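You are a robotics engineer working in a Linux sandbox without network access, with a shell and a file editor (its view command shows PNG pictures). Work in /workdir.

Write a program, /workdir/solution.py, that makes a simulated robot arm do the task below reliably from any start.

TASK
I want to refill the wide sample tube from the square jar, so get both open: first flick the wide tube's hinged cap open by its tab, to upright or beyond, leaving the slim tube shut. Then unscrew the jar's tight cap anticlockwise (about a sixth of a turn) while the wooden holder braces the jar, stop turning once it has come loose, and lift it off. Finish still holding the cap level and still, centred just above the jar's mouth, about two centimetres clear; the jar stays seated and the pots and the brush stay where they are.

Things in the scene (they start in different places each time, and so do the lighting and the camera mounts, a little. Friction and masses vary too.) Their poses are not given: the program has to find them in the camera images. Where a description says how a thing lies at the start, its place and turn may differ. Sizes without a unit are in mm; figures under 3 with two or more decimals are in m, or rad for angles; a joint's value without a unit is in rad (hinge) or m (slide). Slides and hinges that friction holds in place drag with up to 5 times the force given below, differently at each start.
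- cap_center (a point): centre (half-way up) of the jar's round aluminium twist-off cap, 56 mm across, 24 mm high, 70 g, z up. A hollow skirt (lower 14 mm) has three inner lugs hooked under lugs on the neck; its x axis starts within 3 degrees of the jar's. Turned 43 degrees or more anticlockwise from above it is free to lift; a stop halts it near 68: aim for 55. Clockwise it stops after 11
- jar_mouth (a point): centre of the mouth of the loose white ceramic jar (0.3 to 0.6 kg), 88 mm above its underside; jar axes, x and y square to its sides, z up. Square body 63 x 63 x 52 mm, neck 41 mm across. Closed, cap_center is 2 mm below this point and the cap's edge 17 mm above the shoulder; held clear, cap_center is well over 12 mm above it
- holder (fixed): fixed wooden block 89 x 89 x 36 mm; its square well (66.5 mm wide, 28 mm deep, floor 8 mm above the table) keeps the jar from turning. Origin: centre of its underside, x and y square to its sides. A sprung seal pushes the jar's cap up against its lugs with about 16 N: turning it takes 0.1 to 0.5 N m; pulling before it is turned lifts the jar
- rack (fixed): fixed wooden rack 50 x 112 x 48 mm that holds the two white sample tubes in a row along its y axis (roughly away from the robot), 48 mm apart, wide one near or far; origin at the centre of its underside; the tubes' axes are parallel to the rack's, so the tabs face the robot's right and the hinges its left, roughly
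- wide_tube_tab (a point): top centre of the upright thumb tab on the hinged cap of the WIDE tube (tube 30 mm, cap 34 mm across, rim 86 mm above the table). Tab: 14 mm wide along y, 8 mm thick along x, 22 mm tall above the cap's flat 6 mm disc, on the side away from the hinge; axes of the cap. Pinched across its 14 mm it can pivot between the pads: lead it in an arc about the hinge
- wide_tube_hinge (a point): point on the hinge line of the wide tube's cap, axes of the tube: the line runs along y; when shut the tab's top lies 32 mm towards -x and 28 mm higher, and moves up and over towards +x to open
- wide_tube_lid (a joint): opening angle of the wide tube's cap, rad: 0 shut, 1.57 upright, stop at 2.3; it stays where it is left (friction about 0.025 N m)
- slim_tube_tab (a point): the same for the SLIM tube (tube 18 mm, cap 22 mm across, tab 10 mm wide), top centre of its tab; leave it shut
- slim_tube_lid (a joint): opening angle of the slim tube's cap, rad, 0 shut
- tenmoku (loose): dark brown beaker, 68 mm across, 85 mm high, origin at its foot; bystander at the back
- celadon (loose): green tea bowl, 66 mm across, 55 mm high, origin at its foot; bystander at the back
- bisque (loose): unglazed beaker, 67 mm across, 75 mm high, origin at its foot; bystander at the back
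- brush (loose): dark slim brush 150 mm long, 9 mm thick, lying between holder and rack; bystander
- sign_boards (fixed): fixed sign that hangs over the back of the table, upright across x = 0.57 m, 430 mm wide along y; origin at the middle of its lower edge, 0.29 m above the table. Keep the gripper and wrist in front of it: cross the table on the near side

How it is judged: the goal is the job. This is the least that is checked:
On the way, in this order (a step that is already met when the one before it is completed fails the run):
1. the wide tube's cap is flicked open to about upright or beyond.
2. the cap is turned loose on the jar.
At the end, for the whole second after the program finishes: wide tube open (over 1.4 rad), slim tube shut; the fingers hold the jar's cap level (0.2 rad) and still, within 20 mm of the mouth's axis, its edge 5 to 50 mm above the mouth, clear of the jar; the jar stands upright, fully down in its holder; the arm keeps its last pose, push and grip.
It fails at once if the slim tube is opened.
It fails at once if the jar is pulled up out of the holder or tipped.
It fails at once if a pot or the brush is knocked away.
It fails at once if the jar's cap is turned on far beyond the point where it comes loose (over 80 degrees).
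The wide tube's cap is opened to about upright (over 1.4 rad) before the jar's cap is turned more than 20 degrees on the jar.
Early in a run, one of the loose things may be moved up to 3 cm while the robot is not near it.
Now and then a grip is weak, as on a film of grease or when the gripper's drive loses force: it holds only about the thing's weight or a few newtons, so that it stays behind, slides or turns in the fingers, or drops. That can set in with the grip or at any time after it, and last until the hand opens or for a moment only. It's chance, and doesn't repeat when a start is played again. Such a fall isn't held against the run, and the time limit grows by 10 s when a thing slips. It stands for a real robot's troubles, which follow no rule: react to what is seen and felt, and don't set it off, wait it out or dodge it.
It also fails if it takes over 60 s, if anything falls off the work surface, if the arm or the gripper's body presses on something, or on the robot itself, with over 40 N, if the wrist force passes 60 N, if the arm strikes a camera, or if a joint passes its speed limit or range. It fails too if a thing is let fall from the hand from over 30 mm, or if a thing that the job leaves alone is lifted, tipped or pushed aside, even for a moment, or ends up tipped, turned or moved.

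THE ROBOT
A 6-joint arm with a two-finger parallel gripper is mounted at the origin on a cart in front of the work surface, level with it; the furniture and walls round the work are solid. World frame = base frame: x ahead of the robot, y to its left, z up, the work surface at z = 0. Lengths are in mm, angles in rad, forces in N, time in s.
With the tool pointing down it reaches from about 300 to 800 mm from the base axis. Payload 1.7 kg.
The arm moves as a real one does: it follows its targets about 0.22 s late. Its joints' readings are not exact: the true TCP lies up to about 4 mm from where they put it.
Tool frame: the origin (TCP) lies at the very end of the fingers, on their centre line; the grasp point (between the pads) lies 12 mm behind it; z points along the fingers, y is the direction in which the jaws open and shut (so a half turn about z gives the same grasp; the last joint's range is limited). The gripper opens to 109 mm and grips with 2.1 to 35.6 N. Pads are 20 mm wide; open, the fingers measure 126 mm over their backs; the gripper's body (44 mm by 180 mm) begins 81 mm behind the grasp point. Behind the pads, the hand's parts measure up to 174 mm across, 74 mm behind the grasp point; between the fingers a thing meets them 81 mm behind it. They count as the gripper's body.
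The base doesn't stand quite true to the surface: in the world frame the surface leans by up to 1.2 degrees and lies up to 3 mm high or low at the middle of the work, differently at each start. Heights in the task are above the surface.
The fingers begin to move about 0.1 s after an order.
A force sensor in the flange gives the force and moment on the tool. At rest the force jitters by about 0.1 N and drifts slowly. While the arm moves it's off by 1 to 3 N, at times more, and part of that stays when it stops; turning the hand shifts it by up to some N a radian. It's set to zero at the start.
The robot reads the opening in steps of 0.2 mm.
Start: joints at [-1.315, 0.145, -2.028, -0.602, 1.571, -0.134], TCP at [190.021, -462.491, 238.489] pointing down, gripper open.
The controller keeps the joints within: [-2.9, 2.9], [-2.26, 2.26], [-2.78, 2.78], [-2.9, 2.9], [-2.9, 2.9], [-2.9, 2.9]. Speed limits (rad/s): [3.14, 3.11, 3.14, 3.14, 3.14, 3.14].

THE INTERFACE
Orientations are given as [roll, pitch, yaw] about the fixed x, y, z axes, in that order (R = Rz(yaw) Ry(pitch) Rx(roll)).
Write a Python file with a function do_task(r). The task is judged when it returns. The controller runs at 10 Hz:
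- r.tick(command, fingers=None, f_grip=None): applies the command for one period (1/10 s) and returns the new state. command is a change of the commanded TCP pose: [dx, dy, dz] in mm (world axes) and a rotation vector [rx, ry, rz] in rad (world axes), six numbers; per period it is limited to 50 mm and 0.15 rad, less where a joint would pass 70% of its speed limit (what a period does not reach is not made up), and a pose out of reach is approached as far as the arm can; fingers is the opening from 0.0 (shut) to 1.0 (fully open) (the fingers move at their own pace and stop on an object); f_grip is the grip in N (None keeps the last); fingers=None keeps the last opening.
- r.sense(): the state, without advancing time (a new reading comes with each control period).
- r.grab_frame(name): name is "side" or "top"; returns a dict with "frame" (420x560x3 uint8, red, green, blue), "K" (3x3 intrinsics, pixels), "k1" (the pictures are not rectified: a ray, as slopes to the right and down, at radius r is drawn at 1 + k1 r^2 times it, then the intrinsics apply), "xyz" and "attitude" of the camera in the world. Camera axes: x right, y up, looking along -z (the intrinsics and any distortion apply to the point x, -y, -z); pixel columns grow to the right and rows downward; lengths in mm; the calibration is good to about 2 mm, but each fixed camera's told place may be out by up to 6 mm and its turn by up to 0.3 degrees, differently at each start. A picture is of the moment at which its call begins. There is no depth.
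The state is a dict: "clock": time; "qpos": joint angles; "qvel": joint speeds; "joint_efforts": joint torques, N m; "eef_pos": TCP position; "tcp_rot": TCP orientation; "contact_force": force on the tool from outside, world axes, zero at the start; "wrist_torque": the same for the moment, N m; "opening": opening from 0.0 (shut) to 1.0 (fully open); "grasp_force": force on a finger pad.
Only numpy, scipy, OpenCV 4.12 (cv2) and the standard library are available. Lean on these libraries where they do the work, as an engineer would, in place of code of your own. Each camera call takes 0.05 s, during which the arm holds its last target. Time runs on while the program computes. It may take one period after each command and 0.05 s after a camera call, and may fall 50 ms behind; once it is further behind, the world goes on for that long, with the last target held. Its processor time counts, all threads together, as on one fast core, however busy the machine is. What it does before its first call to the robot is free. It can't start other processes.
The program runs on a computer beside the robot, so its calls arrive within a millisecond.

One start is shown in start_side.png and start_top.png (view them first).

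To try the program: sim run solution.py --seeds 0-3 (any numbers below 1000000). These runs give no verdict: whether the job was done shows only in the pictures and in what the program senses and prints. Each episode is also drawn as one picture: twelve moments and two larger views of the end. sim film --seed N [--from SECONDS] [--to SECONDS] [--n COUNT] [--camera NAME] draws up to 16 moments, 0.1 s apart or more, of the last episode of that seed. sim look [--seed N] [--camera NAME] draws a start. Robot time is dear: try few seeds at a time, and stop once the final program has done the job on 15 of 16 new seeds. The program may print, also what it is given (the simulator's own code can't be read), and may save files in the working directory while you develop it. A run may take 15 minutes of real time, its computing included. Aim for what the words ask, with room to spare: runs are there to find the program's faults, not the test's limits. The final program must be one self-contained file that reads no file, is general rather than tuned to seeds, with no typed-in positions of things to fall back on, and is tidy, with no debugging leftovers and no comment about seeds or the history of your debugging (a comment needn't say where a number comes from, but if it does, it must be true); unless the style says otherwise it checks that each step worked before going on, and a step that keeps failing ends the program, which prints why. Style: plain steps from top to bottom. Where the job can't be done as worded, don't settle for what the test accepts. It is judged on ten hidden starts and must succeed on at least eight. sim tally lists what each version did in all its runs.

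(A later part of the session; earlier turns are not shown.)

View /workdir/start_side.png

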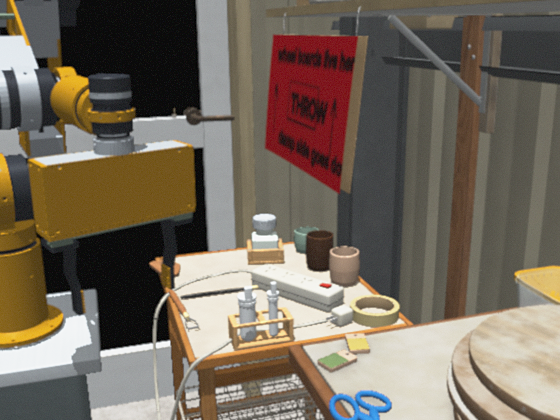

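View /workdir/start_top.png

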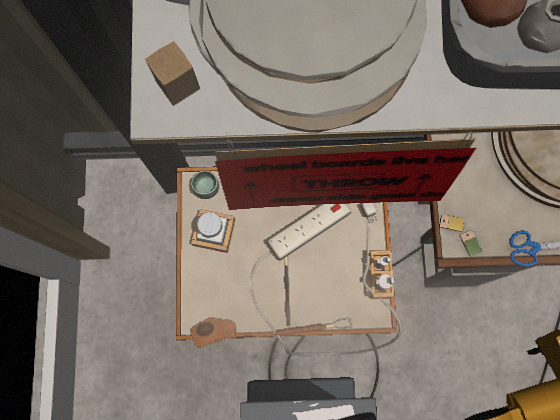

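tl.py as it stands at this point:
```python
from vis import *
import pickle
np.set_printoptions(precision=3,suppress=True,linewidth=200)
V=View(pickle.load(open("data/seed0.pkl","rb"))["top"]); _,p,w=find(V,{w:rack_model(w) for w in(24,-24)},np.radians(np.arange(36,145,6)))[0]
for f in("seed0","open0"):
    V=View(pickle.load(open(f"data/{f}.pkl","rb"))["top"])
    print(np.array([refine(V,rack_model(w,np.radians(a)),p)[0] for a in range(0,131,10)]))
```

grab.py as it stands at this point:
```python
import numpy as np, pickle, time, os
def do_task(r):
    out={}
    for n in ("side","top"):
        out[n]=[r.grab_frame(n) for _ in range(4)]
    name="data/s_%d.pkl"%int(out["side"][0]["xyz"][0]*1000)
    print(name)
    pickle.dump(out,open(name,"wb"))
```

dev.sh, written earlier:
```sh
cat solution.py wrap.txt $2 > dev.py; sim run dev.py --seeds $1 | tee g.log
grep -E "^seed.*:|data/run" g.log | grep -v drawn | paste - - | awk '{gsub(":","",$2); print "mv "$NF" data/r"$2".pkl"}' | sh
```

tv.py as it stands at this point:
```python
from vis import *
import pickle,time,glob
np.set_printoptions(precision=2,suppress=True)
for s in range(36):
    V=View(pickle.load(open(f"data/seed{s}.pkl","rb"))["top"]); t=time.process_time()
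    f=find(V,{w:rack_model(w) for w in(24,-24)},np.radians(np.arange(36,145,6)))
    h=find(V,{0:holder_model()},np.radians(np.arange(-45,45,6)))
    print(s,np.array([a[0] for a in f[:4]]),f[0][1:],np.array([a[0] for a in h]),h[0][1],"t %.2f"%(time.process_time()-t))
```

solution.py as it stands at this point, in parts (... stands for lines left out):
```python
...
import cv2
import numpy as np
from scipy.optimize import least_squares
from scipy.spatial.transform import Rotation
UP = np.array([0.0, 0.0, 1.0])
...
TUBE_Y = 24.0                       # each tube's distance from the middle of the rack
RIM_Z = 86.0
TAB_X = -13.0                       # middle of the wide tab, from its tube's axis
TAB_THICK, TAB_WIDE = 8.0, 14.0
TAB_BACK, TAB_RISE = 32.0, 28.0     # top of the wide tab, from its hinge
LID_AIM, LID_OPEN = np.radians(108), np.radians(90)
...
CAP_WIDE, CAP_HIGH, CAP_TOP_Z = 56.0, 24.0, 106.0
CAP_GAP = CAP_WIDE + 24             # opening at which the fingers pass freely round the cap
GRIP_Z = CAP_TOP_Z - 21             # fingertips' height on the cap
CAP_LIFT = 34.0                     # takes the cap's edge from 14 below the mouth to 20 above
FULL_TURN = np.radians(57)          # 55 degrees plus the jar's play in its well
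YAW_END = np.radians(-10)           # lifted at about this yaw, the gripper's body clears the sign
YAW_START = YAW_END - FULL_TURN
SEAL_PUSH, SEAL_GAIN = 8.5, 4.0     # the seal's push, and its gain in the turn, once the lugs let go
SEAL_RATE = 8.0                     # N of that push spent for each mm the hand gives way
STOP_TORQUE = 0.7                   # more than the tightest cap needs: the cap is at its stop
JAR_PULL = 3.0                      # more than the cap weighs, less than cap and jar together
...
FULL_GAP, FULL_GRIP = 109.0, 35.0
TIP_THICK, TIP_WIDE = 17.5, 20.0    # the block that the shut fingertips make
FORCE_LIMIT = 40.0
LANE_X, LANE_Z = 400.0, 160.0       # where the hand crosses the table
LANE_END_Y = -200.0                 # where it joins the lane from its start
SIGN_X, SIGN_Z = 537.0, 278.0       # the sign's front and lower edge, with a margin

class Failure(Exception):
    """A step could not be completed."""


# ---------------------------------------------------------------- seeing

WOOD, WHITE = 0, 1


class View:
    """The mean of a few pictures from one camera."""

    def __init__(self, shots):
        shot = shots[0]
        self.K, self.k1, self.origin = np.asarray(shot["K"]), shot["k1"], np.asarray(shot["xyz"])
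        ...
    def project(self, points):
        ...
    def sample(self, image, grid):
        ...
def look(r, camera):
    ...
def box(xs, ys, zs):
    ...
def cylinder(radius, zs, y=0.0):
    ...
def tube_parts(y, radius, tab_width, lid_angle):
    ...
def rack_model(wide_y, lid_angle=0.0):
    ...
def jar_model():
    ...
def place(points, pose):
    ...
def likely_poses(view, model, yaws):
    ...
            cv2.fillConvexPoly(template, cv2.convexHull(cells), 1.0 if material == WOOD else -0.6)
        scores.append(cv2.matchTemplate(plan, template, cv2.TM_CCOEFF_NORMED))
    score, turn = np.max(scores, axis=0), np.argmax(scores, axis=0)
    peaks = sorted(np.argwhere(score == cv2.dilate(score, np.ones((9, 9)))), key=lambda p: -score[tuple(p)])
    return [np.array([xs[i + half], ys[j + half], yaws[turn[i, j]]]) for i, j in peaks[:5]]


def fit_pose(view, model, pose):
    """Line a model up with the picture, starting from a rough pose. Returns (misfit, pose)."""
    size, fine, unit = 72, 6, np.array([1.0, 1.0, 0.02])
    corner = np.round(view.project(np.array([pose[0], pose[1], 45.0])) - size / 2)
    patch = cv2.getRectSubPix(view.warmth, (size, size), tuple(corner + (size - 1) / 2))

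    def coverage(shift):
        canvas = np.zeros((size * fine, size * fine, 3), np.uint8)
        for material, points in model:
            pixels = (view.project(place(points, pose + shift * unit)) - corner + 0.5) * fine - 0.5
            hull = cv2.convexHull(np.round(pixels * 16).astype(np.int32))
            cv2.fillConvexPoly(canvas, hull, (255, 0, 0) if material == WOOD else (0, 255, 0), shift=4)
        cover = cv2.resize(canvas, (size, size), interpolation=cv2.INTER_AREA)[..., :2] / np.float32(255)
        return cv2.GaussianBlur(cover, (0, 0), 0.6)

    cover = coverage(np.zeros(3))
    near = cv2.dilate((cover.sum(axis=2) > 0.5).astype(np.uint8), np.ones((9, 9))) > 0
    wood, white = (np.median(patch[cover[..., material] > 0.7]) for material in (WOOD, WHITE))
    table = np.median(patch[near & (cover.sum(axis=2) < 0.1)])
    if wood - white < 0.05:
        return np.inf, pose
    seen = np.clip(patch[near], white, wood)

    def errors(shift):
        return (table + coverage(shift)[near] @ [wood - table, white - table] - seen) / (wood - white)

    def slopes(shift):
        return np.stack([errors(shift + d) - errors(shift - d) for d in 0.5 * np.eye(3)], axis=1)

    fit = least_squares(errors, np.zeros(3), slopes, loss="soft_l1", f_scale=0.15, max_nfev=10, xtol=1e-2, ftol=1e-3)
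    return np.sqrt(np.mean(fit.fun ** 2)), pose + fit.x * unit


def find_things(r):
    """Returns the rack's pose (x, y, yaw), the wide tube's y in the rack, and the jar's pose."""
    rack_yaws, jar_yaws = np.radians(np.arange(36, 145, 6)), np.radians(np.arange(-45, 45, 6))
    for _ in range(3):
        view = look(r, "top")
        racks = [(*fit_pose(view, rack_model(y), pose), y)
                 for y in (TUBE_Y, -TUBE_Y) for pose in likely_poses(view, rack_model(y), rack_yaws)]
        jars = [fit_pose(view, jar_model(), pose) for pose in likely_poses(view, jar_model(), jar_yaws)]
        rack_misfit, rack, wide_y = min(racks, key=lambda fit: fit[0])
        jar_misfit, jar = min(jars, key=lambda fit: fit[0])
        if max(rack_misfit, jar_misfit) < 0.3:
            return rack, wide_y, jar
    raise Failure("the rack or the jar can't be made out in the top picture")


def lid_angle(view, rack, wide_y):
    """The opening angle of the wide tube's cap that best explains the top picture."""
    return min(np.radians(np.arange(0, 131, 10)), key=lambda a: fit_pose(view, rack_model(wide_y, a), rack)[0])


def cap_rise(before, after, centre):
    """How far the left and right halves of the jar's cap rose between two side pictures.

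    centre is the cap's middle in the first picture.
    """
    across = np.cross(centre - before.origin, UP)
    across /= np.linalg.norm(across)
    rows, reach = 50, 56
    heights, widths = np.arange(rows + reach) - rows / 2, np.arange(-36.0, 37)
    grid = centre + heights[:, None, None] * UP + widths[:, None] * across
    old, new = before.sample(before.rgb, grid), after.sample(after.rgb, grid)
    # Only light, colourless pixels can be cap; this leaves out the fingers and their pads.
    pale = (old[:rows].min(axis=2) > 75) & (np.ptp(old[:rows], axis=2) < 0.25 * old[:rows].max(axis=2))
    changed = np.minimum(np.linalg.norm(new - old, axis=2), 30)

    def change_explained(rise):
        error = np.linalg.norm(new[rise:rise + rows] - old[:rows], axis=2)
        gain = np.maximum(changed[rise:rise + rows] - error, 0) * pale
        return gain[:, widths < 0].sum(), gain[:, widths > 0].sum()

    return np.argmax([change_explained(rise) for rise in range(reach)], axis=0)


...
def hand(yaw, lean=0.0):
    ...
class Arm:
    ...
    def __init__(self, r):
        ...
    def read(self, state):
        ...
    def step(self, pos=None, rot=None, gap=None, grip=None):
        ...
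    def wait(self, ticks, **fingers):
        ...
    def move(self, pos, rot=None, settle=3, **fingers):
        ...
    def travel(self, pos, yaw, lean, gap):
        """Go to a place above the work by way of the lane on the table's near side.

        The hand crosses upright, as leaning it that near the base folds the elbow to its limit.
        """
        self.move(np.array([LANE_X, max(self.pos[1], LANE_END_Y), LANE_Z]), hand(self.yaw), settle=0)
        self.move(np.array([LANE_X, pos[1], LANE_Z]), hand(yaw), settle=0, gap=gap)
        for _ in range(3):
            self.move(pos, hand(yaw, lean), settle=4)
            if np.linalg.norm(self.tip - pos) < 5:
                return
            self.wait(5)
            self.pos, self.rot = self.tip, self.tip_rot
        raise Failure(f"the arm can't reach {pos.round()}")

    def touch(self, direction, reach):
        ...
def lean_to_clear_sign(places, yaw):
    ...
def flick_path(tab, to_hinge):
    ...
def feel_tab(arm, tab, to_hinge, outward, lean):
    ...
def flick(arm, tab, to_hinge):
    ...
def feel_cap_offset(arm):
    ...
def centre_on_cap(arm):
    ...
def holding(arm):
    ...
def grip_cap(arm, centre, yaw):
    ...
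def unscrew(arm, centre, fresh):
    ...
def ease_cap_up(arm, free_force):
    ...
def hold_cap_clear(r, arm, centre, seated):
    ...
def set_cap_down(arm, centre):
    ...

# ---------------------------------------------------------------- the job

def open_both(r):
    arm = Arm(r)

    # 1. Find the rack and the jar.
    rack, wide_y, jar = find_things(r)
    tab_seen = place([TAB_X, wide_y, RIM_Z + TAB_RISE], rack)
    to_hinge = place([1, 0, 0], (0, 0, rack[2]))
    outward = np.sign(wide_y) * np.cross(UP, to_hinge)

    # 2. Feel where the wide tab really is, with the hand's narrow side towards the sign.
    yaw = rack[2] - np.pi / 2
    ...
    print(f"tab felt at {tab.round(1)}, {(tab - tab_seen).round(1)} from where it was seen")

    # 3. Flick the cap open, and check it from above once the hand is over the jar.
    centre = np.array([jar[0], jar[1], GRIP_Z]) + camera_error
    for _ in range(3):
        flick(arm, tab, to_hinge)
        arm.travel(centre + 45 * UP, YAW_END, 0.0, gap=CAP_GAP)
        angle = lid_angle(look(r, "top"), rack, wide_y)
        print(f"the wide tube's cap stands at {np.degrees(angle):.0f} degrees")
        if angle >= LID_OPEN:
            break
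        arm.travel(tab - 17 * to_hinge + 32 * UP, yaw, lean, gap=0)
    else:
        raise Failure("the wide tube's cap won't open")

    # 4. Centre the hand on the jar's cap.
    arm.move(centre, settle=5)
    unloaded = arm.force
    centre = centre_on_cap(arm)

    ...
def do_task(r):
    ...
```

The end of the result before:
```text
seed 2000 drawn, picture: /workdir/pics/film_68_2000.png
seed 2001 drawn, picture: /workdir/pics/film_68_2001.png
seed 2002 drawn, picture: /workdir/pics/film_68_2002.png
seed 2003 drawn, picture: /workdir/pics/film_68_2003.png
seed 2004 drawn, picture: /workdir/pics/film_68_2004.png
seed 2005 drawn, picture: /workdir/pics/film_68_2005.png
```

```bash
cd /workdir; cat > f7.txt <<'E'
def lid_angle(*a): raise Failure("enough")
E
sh dev.sh 2002 f7.txt >/dev/null; cat > tl.py <<'E'
from solution import *
import pickle,sys
np.set_printoptions(precision=3,suppress=True,linewidth=200)
class R:
    def __init__(s,f): s.f=iter(f*3)
    def grab_frame(s,n): return next(s.f)
t=[]
for sd in sys.argv[1:]:
    log,fr=pickle.load(open(f"data/r{sd}.pkl","rb")); top=[f for n,i,f in fr if n=="top"]
    p,w,_=find_things(R(top[:3])); col=[]
    for k in (0,3):
        V=View(top[k:k+3]); print(sd,np.array([fit_pose(V,rack_model(w,np.radians(a)),p)[0] for a in range(0,131,10)]))
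        u,v=V.project(np.array([p[0],p[1],60])).astype(int)
        col+=[cv2.resize(V.rgb[v-36:v+36,u-36:u+36,::-1],None,fx=5,fy=5),cv2.cvtColor(cv2.resize(V.warmth[v-36:v+36,u-36:u+36]*900+60,None,fx=5,fy=5),8)]
    t.append(np.hstack(col))
cv2.imwrite("a.png",np.vstack(t).clip(0,255).astype(np.uint8))
E
python3 tl.py 2002 19 34
```

View /workdir/a.png

```text
2002 [0.101 0.103 0.114 0.128 0.145 0.179 0.207 0.221 0.216 0.216 0.222 0.229 0.233 0.235]
2002 [0.114 0.121 0.133 0.145 0.157 0.166 0.174 0.171 0.155 0.151 0.151 0.156 0.164 0.169]
19 [0.158 0.164 0.173 0.182 0.189 0.193 0.192 0.183 0.174 0.176 0.176 0.176 0.177 0.176]
19 [0.178 0.187 0.196 0.202 0.207 0.206 0.199 0.183 0.169 0.165 0.16  0.158 0.159 0.159]
34 [0.176 0.17  0.174 0.183 0.192 0.197 0.2   0.216 0.241 0.245 0.247 0.264 0.279 0.281]
34 [0.279 0.268 0.267 0.27  0.274 0.277 0.276 0.255 0.237 0.228 0.209 0.191 0.205 0.213]
```

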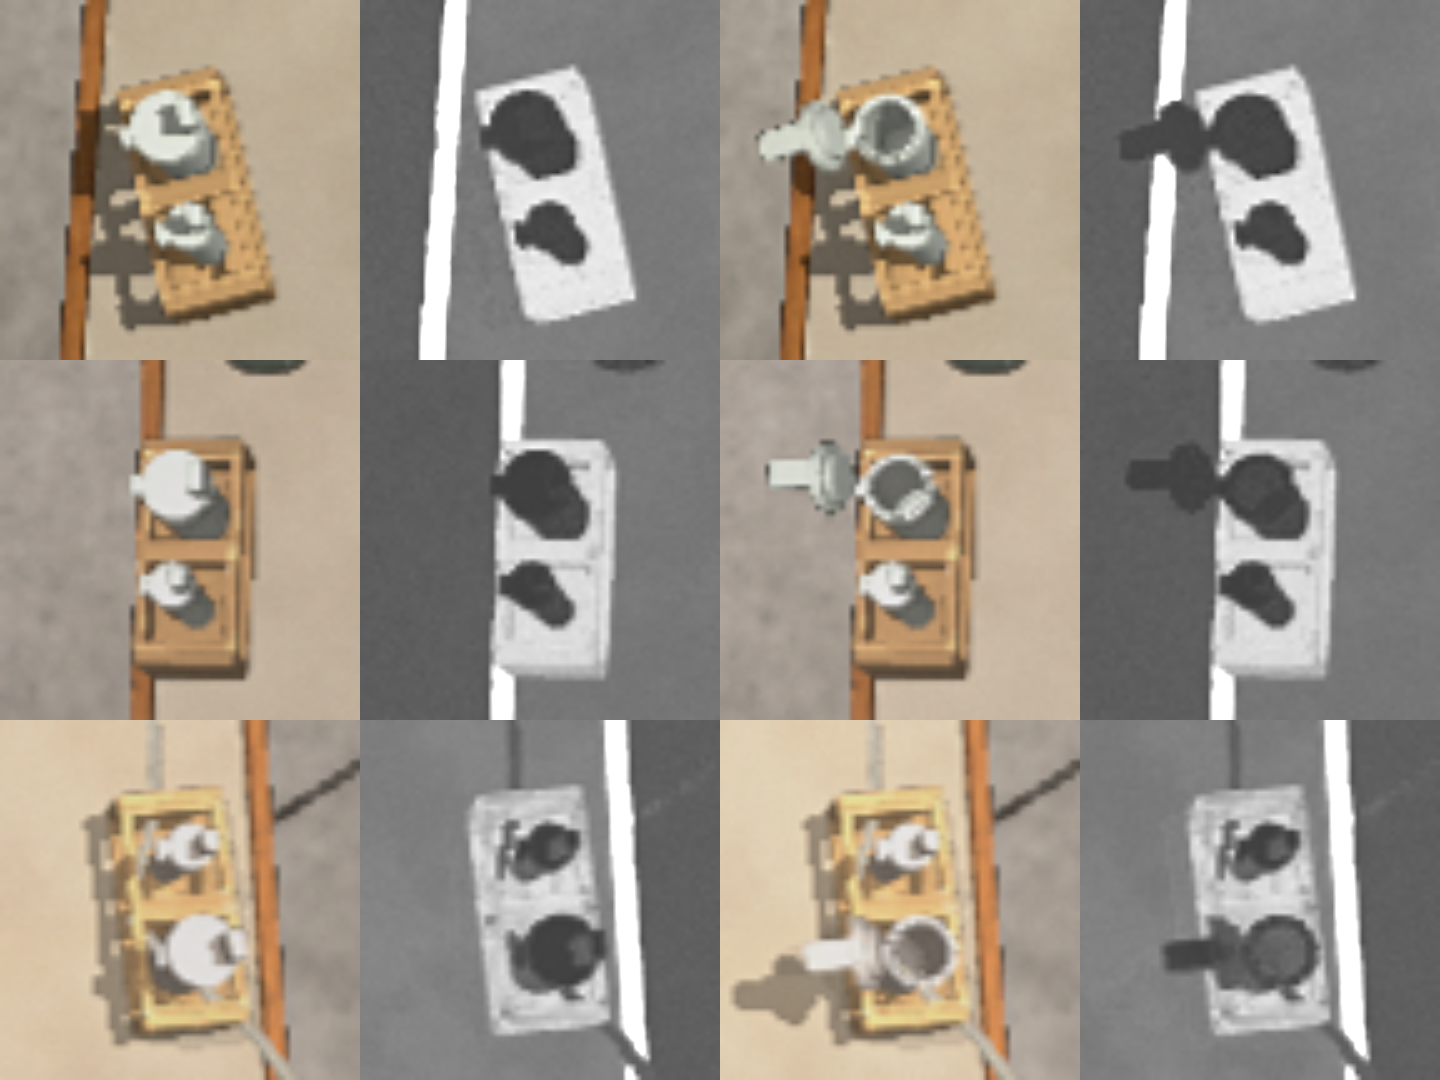

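```bash
cd /workdir; python3 - <<'E'
s=open("solution.py").read()
def rep(a,b):
    global s
    assert s.count(a)==1,a
    s=s.replace(a,b)
a=s.index("def fit_pose"); b=s.index("    near = cv2.dilate")
s=s[:a]+'''def window(view, pose):
    """The square of warmth round a thing, and its corner in the picture."""
    corner = np.round(view.project(np.array([pose[0], pose[1], 45.0])) - WINDOW / 2)
    return cv2.getRectSubPix(view.warmth, (WINDOW, WINDOW), tuple(corner + (WINDOW - 1) / 2)), corner


def coverage(view, model, pose, corner):
    """How much of each pixel in a window the model's wood and its white parts cover."""
    fine = 6
    canvas = np.zeros((WINDOW * fine, WINDOW * fine, 3), np.uint8)
    for material, points in model:
        pixels = (view.project(place(points, pose)) - corner + 0.5) * fine - 0.5
        hull = cv2.convexHull(np.round(pixels * 16).astype(np.int32))
        cv2.fillConvexPoly(canvas, hull, (255, 0, 0) if material == WOOD else (0, 255, 0), shift=4)
    cover = cv2.resize(canvas, (WINDOW, WINDOW), interpolation=cv2.INTER_AREA)[..., :2] / np.float32(255)
    return cv2.GaussianBlur(cover, (0, 0), 0.6)


def fit_pose(view, model, pose):
    """Line a model up with the picture, starting from a rough pose. Returns (misfit, pose)."""
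    unit = np.array([1.0, 1.0, 0.02])
    patch, corner = window(view, pose)
    cover = coverage(view, model, pose, corner)
'''+s[b:]
rep('''        return (table + coverage(shift)[near] @ [wood - table, white - table] - seen) / (wood - white)''',
'''        shares = coverage(view, model, pose + shift * unit, corner)[near]
        return (table + shares @ [wood - table, white - table] - seen) / (wood - white)''')
rep("WOOD, WHITE = 0, 1\n","WOOD, WHITE = 0, 1\nWINDOW = 72                         # pixels\n")
rep('''"""Returns the rack's pose (x, y, yaw), the wide tube's y in the rack, and the jar's pose."""''','''"""Returns the top view, the rack's pose (x, y, yaw), the wide tube's y in it, and the jar's pose."""''')
rep("            return rack, wide_y, jar","            return view, rack, wide_y, jar")
rep("    rack, wide_y, jar = find_things(r)","    start_view, rack, wide_y, jar = find_things(r)")
rep('lid_angle(look(r, "top"), rack','lid_angle(start_view, look(r, "top"), rack')
a=s.index("def lid_angle"); b=s.index("def cap_rise")
s=s[:a]+'''def lid_angle(before, after, rack, wide_y):
    """The opening angle of the wide tube's cap that best explains the change in the top view."""
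    (old, corner), (new, _) = window(before, rack), window(after, rack)
    angles = np.radians(np.arange(0, 131, 10))
    covers = [coverage(before, rack_model(wide_y, angle), rack, corner)[..., WHITE] for angle in angles]
    white = np.median(old[covers[0] > 0.7])
    misfits = [np.abs(old + np.maximum(cover - covers[0], 0) * (white - old) - new).sum() for cover in covers]
    return angles[np.argmin(misfits)]


'''+s[b:]
rep('''    for _ in range(3):
        flick(arm''','''    for attempt in range(3):
        if attempt:
            arm.travel(tab - 17 * to_hinge + 32 * UP, yaw, lean, gap=0)
        flick(arm''')
rep('''            break
        arm.travel(tab - 17 * to_hinge + 32 * UP, yaw, lean, gap=0)
''','''            break
''')
open("solution.py","w").write(s)
E
cat > tl.py <<'E'
import solution
from solution import *
import pickle,sys,glob
np.set_printoptions(precision=1,suppress=True,linewidth=200)
class R:
    def __init__(s,f): s.f=iter(f*3)
    def grab_frame(s,n): return next(s.f)
am=np.argmin
for f in sorted(glob.glob("data/r[0-9]*.pkl")):
    log,fr=pickle.load(open(f,"rb")); top=[f for n,i,f in fr if n=="top"]
    V,p,w,_=find_things(R(top[:3]))
    for k in range(3,len(top),3):
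        np.argmin=lambda m:(print(f,np.array(m)-min(m),end=" "),am(m))[1]
        print(np.degrees(lid_angle(V,View(top[k:k+3]),p,w)).round()); np.argmin=am
o=[]
for s in range(36):
    top=pickle.load(open(f"data/seed{s}.pkl","rb"))["top"]; V,p,w,_=find_things(R(top[:2]*2)); o.append(np.degrees(lid_angle(V,View(top[2:]),p,w)))
print("shut:",np.array(o))
E
python3 tl.py
```

```text
data/r1.pkl [5.1 5.3 5.9 6.6 7.3 7.1 6.5 5.4 3.  0.6 0.  1.5 2.9 3.8] 100.0
data/r1001.pkl [ 8.9  9.   9.3  9.6 10.  10.3  9.4  6.7  5.3  3.3  0.8  0.   1.8  3.2] 110.0
data/r1002.pkl [6.7 6.9 7.3 8.2 9.  9.5 8.9 8.  5.9 2.8 0.7 0.  1.4 2.5] 110.0
data/r19.pkl [3.2 3.6 4.3 5.1 5.8 5.5 4.8 3.4 1.6 0.8 0.1 0.  0.5 1. ] 110.0
data/r2.pkl [12.5 12.6 13.1 13.6 14.  14.4 12.3  9.3  7.6  5.2  1.7  0.   2.   4. ] 110.0
data/r2002.pkl [15.4 15.5 16.2 17.  18.  17.8 14.9  9.6  6.5  4.2  1.5  0.   2.7  5. ] 110.0
data/r21.pkl [ 7.9  8.1  8.5  9.1  9.8 10.   8.6  7.6  6.1  3.4  1.3  0.   1.2  2.5] 110.0
data/r28.pkl [8.1 8.1 8.1 8.3 8.5 8.7 8.7 6.3 3.8 2.3 0.3 0.  2.9 4.7] 110.0
data/r3.pkl [5.6 5.7 6.3 6.9 7.6 8.1 7.4 6.4 4.6 2.2 0.6 0.  0.9 1.9] 110.0
data/r34.pkl [ 9.5  9.5  9.6  9.9 10.2 10.4 10.4  7.9  5.6  3.9  1.6  0.   2.6  4.4] 110.0
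data/r4.pkl [ 9.9  9.9 10.2 10.6 11.1 11.4  9.7  6.9  5.8  4.1  1.5  0.   1.1  2.4] 110.0
data/r5.pkl [3.3 3.5 4.1 4.9 5.8 6.2 5.9 5.  2.9 1.2 0.4 0.  0.7 1.3] 110.0
data/r6.pkl [8.3 8.4 8.6 8.9 9.1 9.2 7.7 5.8 4.8 3.2 1.  0.  1.3 2.4] 110.0
data/r7.pkl [ 2.8  2.2  1.3  0.4  0.   1.2  2.9  4.6  6.6  8.1  9.5 10.6 11.4 12. ] 40.0
data/r7.pkl [ 7.3  7.9  8.7  9.7 10.6 10.6  9.8  8.3  5.4  3.2  1.3  0.   0.3  1. ] 110.0
data/r8.pkl [6.4 6.5 6.8 7.2 7.6 7.9 6.4 5.2 4.1 2.  0.  0.6 2.1 3.3] 100.0
shut: [0. 0. 0. 0. 0. 0. 0. 0. 0. 0. 0. 0. 0. 0. 0. 0. 0. 0. 0. 0. 0. 0. 0. 0. 0. 0. 0. 0. 0. 0. 0. 0. 0. 0. 0. 0.]
```

```bash
cd /workdir; md5sum solution.py; sim run solution.py --seeds 3000-3007 > v2.log; grep -v -e drawn -e printed v2.log | sed 's/(forces.*limit)//'
```

```text
d12ba6cfb02b9f13c3d784e636663371  solution.py
seed 3000: ran (38.33 s, 0.12 s of it while the program computed)
  peaks : {'wrist_N': 19.65, 'joint_speed': 0.39}
    tab felt at [473.6 244.1 110.6], [ 4.  -6.  -3.4] from where it was seen
    the wide tube's cap stands at 110 degrees
    the jar's cap came loose in a turn of 57 degrees
    the two sides of the jar's cap rose 34 and 33 mm
    done: the wide tube is open and the jar's cap is held above the jar
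seed 3001: ran (37.27 s, 0.17 s of it while the program computed)
  peaks : {'wrist_N': 18.4, 'joint_speed': 0.39}
    tab felt at [428.4 192.1 117.4], [2.7 0.  3.4] from where it was seen
    the wide tube's cap stands at 110 degrees
    the jar's cap came loose in a turn of 57 degrees
    the two sides of the jar's cap rose 33 and 34 mm
    done: the wide tube is open and the jar's cap is held above the jar
seed 3002: ran (37.19 s, 0.19 s of it while the program computed)
  peaks : {'wrist_N': 23.15, 'joint_speed': 0.39}
    tab felt at [429.5 177.9 111.5], [ 3.4 -3.7 -2.5] from where it was seen
    the wide tube's cap stands at 110 degrees
    the jar's cap came loose in a turn of 57 degrees
    the two sides of the jar's cap rose 34 and 34 mm
    done: the wide tube is open and the jar's cap is held above the jar
seed 3003: ran (43.58 s, 0.17 s of it while the program computed)
  peaks : {'wrist_N': 10.38, 'joint_speed': 0.4}
    tab felt at [ 468.9 -159.2  117.2], [-2.5 -0.   3.2] from where it was seen
    the wide tube's cap stands at 110 degrees
    the jar's cap was not felt to come loose; gripping again
    the jar's cap came loose in a turn of 51 degrees
    the two sides of the jar's cap rose 34 and 34 mm
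    done: the wide tube is open and the jar's cap is held above the jar
seed 3004: ran (35.93 s, 0.13 s of it while the program computed)
  peaks : {'wrist_N': 21.14, 'joint_speed': 0.39}
    tab felt at [ 459.1 -131.9  115.6], [-2.2 -5.7  1.6] from where it was seen
    the wide tube's cap stands at 110 degrees
    the jar's cap came loose in a turn of 57 degrees
    the two sides of the jar's cap rose 33 and 34 mm
    done: the wide tube is open and the jar's cap is held above the jar
seed 3005: ran (36.8 s, 0.2 s of it while the program computed)
  peaks : {'wrist_N': 20.44, 'joint_speed': 0.39}
    tab felt at [444.6 116.2 118.2], [1.9 4.5 4.2] from where it was seen
    the wide tube's cap stands at 110 degrees
    the jar's cap came loose in a turn of 57 degrees
    the two sides of the jar's cap rose 31 and 34 mm
    done: the wide tube is open and the jar's cap is held above the jar
seed 3006: ran (37.56 s, 0.16 s of it while the program computed)
  peaks : {'wrist_N': 12.37, 'joint_speed': 0.52}
    tab felt at [507.8 158.1 116.2], [ 1.7 -1.5  2.2] from where it was seen
    the wide tube's cap stands at 110 degrees
    the jar's cap came loose in a turn of 57 degrees
    the two sides of the jar's cap rose 34 and 34 mm
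    done: the wide tube is open and the jar's cap is held above the jar
seed 3007: ran (37.42 s, 0.22 s of it while the program computed)
  peaks : {'wrist_N': 13.69, 'joint_speed': 0.39}
    tab felt at [445.6 141.6 113. ], [-1.5 -1.7 -1. ] from where it was seen
    the wide tube's cap stands at 100 degrees
    the jar's cap came loose in a turn of 57 degrees
    the two sides of the jar's cap rose 34 and 33 mm
    done: the wide tube is open and the jar's cap is held above the jar
8 run
```

```bash
cd /workdir; sim run solution.py --seeds 3008-3015 > v3.log; grep -v -e drawn -e printed v3.log | sed 's/(forces.*limit)//'
python3 - <<'E'
import cv2,glob,numpy as np
S=[];T=[]
for s in range(3000,3016):
    im=cv2.imread(sorted(glob.glob(f"pics/film_*_{s}.png"))[-1])
    a=cv2.resize(im[850:1060,745:995],None,fx=2,fy=2,interpolation=cv2.INTER_CUBIC); cv2.putText(a,str(s),(5,20),0,.7,(0,255,0),2); S.append(a)
    b=cv2.imread(sorted(glob.glob(f"pics/film_*_{s}.png"))[-1])[820:1060,160:450]; T.append(cv2.resize(b,None,fx=1.7,fy=1.7,interpolation=cv2.INTER_CUBIC))
for n,L in(("a",S),("b",T)): cv2.imwrite(n+".png",np.vstack([np.hstack(L[i:i+4]) for i in range(0,16,4)]))
E
```

View /workdir/a.png

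```text
seed 3008: ran (35.72 s, 0.12 s of it while the program computed)
  peaks : {'wrist_N': 16.73, 'joint_speed': 0.39}
    tab felt at [419.5 -64.4 116. ], [-4.1  4.2  2. ] from where it was seen
    the wide tube's cap stands at 110 degrees
    the jar's cap came loose in a turn of 57 degrees
    the two sides of the jar's cap rose 34 and 34 mm
    done: the wide tube is open and the jar's cap is held above the jar
seed 3009: ran (36.71 s, 0.21 s of it while the program computed)
  peaks : {'wrist_N': 12.68, 'joint_speed': 0.39}
    tab felt at [ 477.3 -164.9  114.3], [4.5 1.  0.3] from where it was seen
    the wide tube's cap stands at 110 degrees
    the jar's cap came loose in a turn of 57 degrees
    the two sides of the jar's cap rose 33 and 33 mm
    done: the wide tube is open and the jar's cap is held above the jar
seed 3010: ran (38.19 s, 0.19 s of it while the program computed)
  peaks : {'wrist_N': 18.91, 'joint_speed': 0.39}
    tab felt at [423.1 229.9 111.4], [ 5.9 -3.9 -2.6] from where it was seen
    the wide tube's cap stands at 110 degrees
    the jar's cap came loose in a turn of 57 degrees
    the two sides of the jar's cap rose 32 and 32 mm
    done: the wide tube is open and the jar's cap is held above the jar
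seed 3011: ran (36.71 s, 0.21 s of it while the program computed)
  peaks : {'wrist_N': 13.31, 'joint_speed': 0.43}
    tab felt at [ 472.5 -110.8  116.4], [5.  3.4 2.4] from where it was seen
    the wide tube's cap stands at 110 degrees
    the jar's cap came loose in a turn of 57 degrees
    the two sides of the jar's cap rose 34 and 33 mm
    done: the wide tube is open and the jar's cap is held above the jar
seed 3012: ran (1.61 s, 0.16 s of it while the program computed)
  peaks : {'wrist_N': 0.01, 'joint_speed': 0.0}
    stopped: the wide tube stands too far under the sign
seed 3013: ran (36.43 s, 0.13 s of it while the program computed)
  peaks : {'wrist_N': 17.2, 'joint_speed': 0.39}
    tab felt at [440.5 122.6 116.3], [-3.6 -5.5  2.3] from where it was seen
    the wide tube's cap stands at 110 degrees
    the jar's cap came loose in a turn of 57 degrees
    the two sides of the jar's cap rose 33 and 33 mm
    done: the wide tube is open and the jar's cap is held above the jar
seed 3014: ran (1.53 s, 0.08 s of it while the program computed)
  peaks : {'wrist_N': 0.02, 'joint_speed': 0.0}
    stopped: the wide tube stands too far under the sign
seed 3015: ran (38.07 s, 0.07 s of it while the program computed)
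  peaks : {'wrist_N': 19.12, 'joint_speed': 0.39}
    tab felt at [437.3 200.4 114.1], [ 7.4 -6.6  0.1] from where it was seen
    the wide tube's cap stands at 110 degrees
    the jar's cap came loose in a turn of 57 degrees
    the two sides of the jar's cap rose 33 and 34 mm
    done: the wide tube is open and the jar's cap is held above the jar
8 run
Traceback (most recent call last):
  File "<stdin>", line 4, in <module>
IndexError: list index out of range
```

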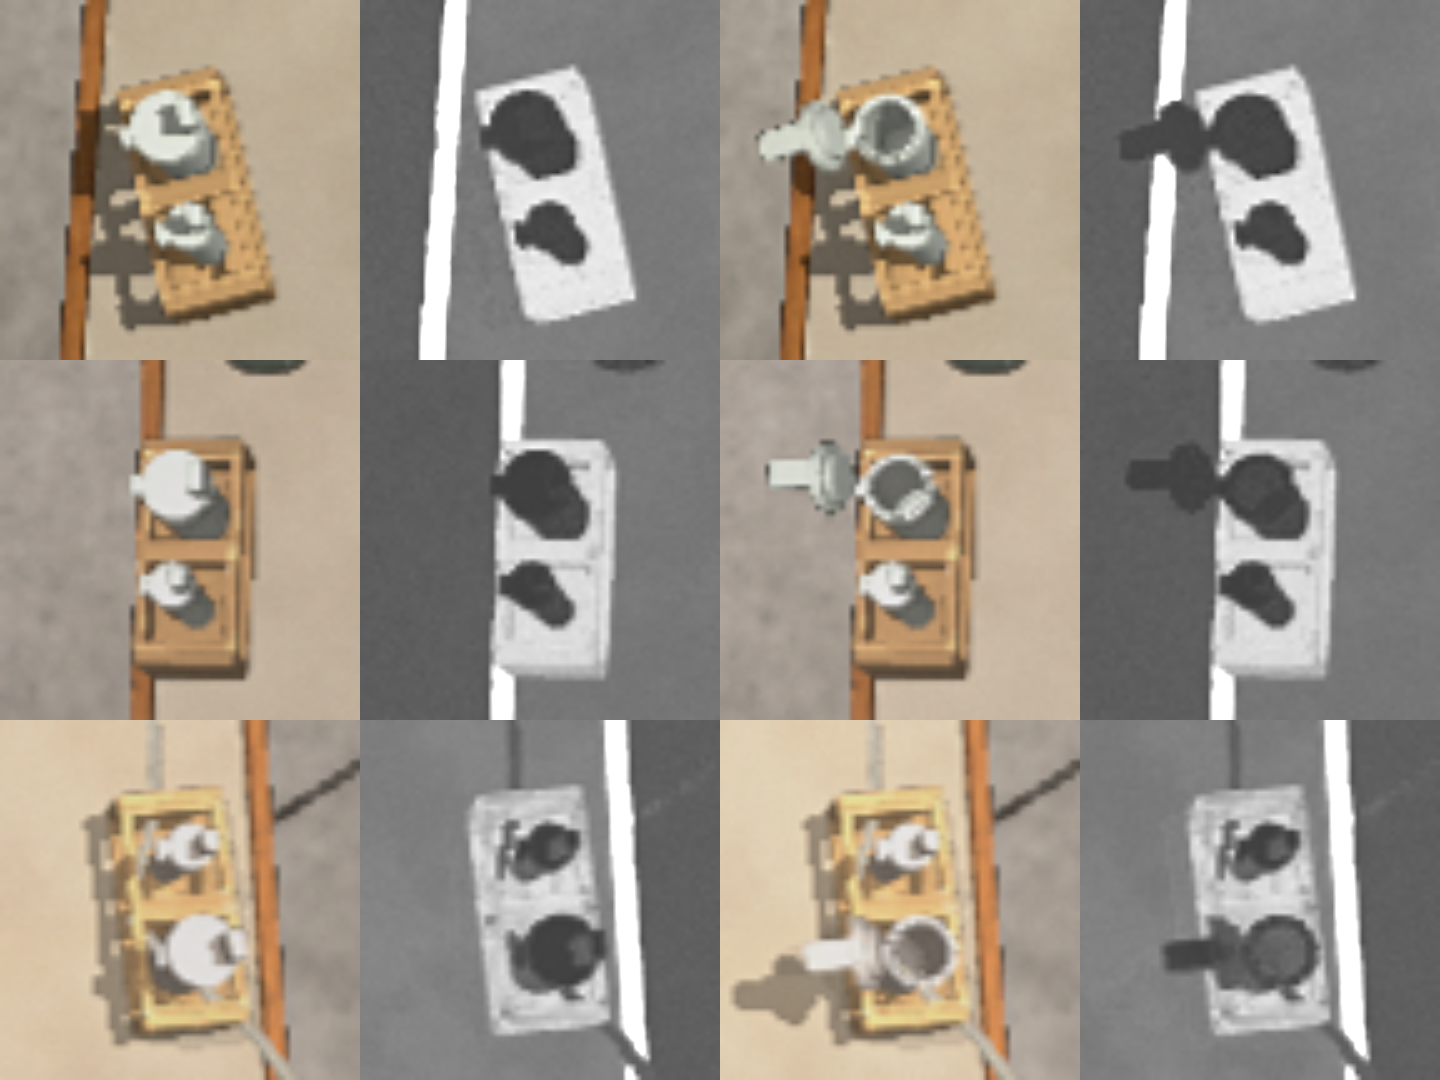

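```bash
cd /workdir; grep drawn v2.log v3.log; for s in 3012 3014; do sim run grab.py --seeds $s > g.log; mv $(grep -o "data/s_.*pkl" g.log) data/seed$s.pkl; done
cat > tn.py <<'E'
from solution import *
import pickle,sys,glob
np.set_printoptions(precision=0,suppress=True,linewidth=200)
class R:
    def __init__(s,f): s.f=iter(f*3)
    def grab_frame(s,n): return next(s.f)
ims=[]
for s in [*range(36),3012,3014]:
    top=pickle.load(open(f"data/seed{s}.pkl","rb"))["top"]; V,rack,w,jar=find_things(R(top))
    t=place([TAB_X,w,114],rack); h=place([1,0,0],(0,0,rack[2])); o=np.sign(w)*np.cross(UP,h); yaw=rack[2]-np.pi/2
    L=[]
    for P in [t+40*o+5*UP,t-25*h+35*UP,t+60*h+35*UP]:
        try: L.append(np.degrees(lean_to_clear_sign([P],yaw)))
        except Failure: L.append(99)
    print(s,t,"yaw %.0f"%np.degrees(yaw),w,np.array(L),jar[:2])
    if s>99: ims.append(cv2.resize(V.rgb[120:370,140:440,::-1],None,fx=3,fy=3))
cv2.imwrite("a.png",np.hstack(ims).astype(np.uint8))
E
python3 tn.py
```

View /workdir/a.png

```text
v2.log:seed 3000 drawn, picture: /workdir/pics/film_77_3000.png
v2.log:seed 3001 drawn, picture: /workdir/pics/film_77_3001.png
v2.log:seed 3002 drawn, picture: /workdir/pics/film_77_3002.png
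v2.log:seed 3003 drawn, picture: /workdir/pics/film_77_3003.png
v2.log:seed 3004 drawn, picture: /workdir/pics/film_77_3004.png
v2.log:seed 3005 drawn, picture: /workdir/pics/film_77_3005.png
v2.log:seed 3006 drawn, picture: /workdir/pics/film_77_3006.png
v2.log:seed 3007 drawn, picture: /workdir/pics/film_77_3007.png
v3.log:seed 3008 drawn, picture: /workdir/pics/film_85_3008.png
v3.log:seed 3009 drawn, picture: /workdir/pics/film_85_3009.png
v3.log:seed 3010 drawn, picture: /workdir/pics/film_85_3010.png
v3.log:seed 3011 drawn, picture: /workdir/pics/film_85_3011.png
v3.log:seed 3013 drawn, picture: /workdir/pics/film_85_3013.png
v3.log:seed 3015 drawn, picture: /workdir/pics/film_85_3015.png
0 [461. -91. 114.] yaw -3 24.0 [0. 0. 0.] [426. 160.]
1 [512. 149. 114.] yaw 1 -24.0 [14.  2.  2.] [ 437. -139.]
2 [ 511. -123.  114.] yaw 0 -24.0 [14.  2.  2.] [437. 242.]
3 [494. 188. 114.] yaw 14 24.0 [0. 4. 0.] [ 465. -101.]
4 [ 505. -146.  114.] yaw -13 -24.0 [18.  2. 10.] [527. 199.]
5 [518. 153. 114.] yaw 1 24.0 [0. 4. 4.] [441. -96.]
6 [474. -70. 114.] yaw 13 -24.0 [8. 0. 0.] [501. 221.]
7 [450. 155. 114.] yaw -16 24.0 [0. 0. 0.] [420. -74.]
8 [ 411. -104.  114.] yaw -25 24.0 [0. 0. 0.] [436. 163.]
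9 [525. 194. 114.] yaw 5 -24.0 [20. 10.  6.] [ 466. -106.]
10 [ 464. -146.  114.] yaw 5 -24.0 [0. 0. 0.] [462. 161.]
11 [ 473. -105.  114.] yaw -21 -24.0 [12.  0.  6.] [446. 196.]
12 [477. 230. 114.] yaw -2 24.0 [0. 0. 0.] [ 471. -129.]
13 [425. 168. 114.] yaw 5 24.0 [0. 0. 0.] [461. -49.]
14 [489. 182. 114.] yaw 32 24.0 [ 0. 18.  0.] [ 493. -125.]
15 [ 493. -168.  114.] yaw 7 -24.0 [12.  0.  0.] [448. 184.]
16 [461. 136. 114.] yaw 21 24.0 [0. 0. 0.] [ 409. -102.]
17 [428. -90. 114.] yaw -14 24.0 [0. 0. 0.] [417. 162.]
18 [528. 222. 114.] yaw 7 -24.0 [24. 12.  8.] [ 428. -108.]
19 [550. 271. 114.] yaw -0 -24.0 [26. 16. 16.] [454. -73.]
20 [432. 179. 114.] yaw 23 24.0 [0. 0. 0.] [ 431. -106.]
21 [481. -84. 114.] yaw -27 24.0 [ 0.  0. 16.] [482. 225.]
22 [487. 137. 114.] yaw -10 -24.0 [10.  0.  0.] [ 415. -107.]
23 [ 484. -178.  114.] yaw -12 -24.0 [10.  0.  0.] [447. 223.]
24 [493. 207. 114.] yaw -22 24.0 [ 0.  2. 16.] [ 391. -140.]
25 [ 417. -156.  114.] yaw 8 24.0 [0. 0. 0.] [486. 207.]
26 [ 475. -153.  114.] yaw -16 -24.0 [10.  0.  2.] [442. 158.]
27 [439. 151. 114.] yaw -6 24.0 [0. 0. 0.] [ 445. -143.]
28 [ 455. -114.  114.] yaw 37 24.0 [0. 4. 0.] [496. 230.]
29 [ 462. -164.  114.] yaw -18 -24.0 [6. 0. 0.] [447. 204.]
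30 [ 459. -113.  114.] yaw -20 24.0 [0. 0. 0.] [469. 198.]
31 [538. 214. 114.] yaw 15 -24.0 [30. 24. 14.] [ 445. -103.]
32 [445. 174. 114.] yaw 26 24.0 [0. 0. 0.] [456. -50.]
33 [455. 132. 114.] yaw 15 24.0 [0. 0. 0.] [ 472. -133.]
34 [ 394. -189.  114.] yaw 4 24.0 [0. 0. 0.] [450. 204.]
35 [417. 223. 114.] yaw 16 24.0 [0. 0. 0.] [ 479. -139.]
3012 [558. 158. 114.] yaw 9 -24.0 [99. 26. 22.] [ 434. -107.]
3014 [560. 211. 114.] yaw 8 -24.0 [99. 28. 22.] [ 414. -131.]
```

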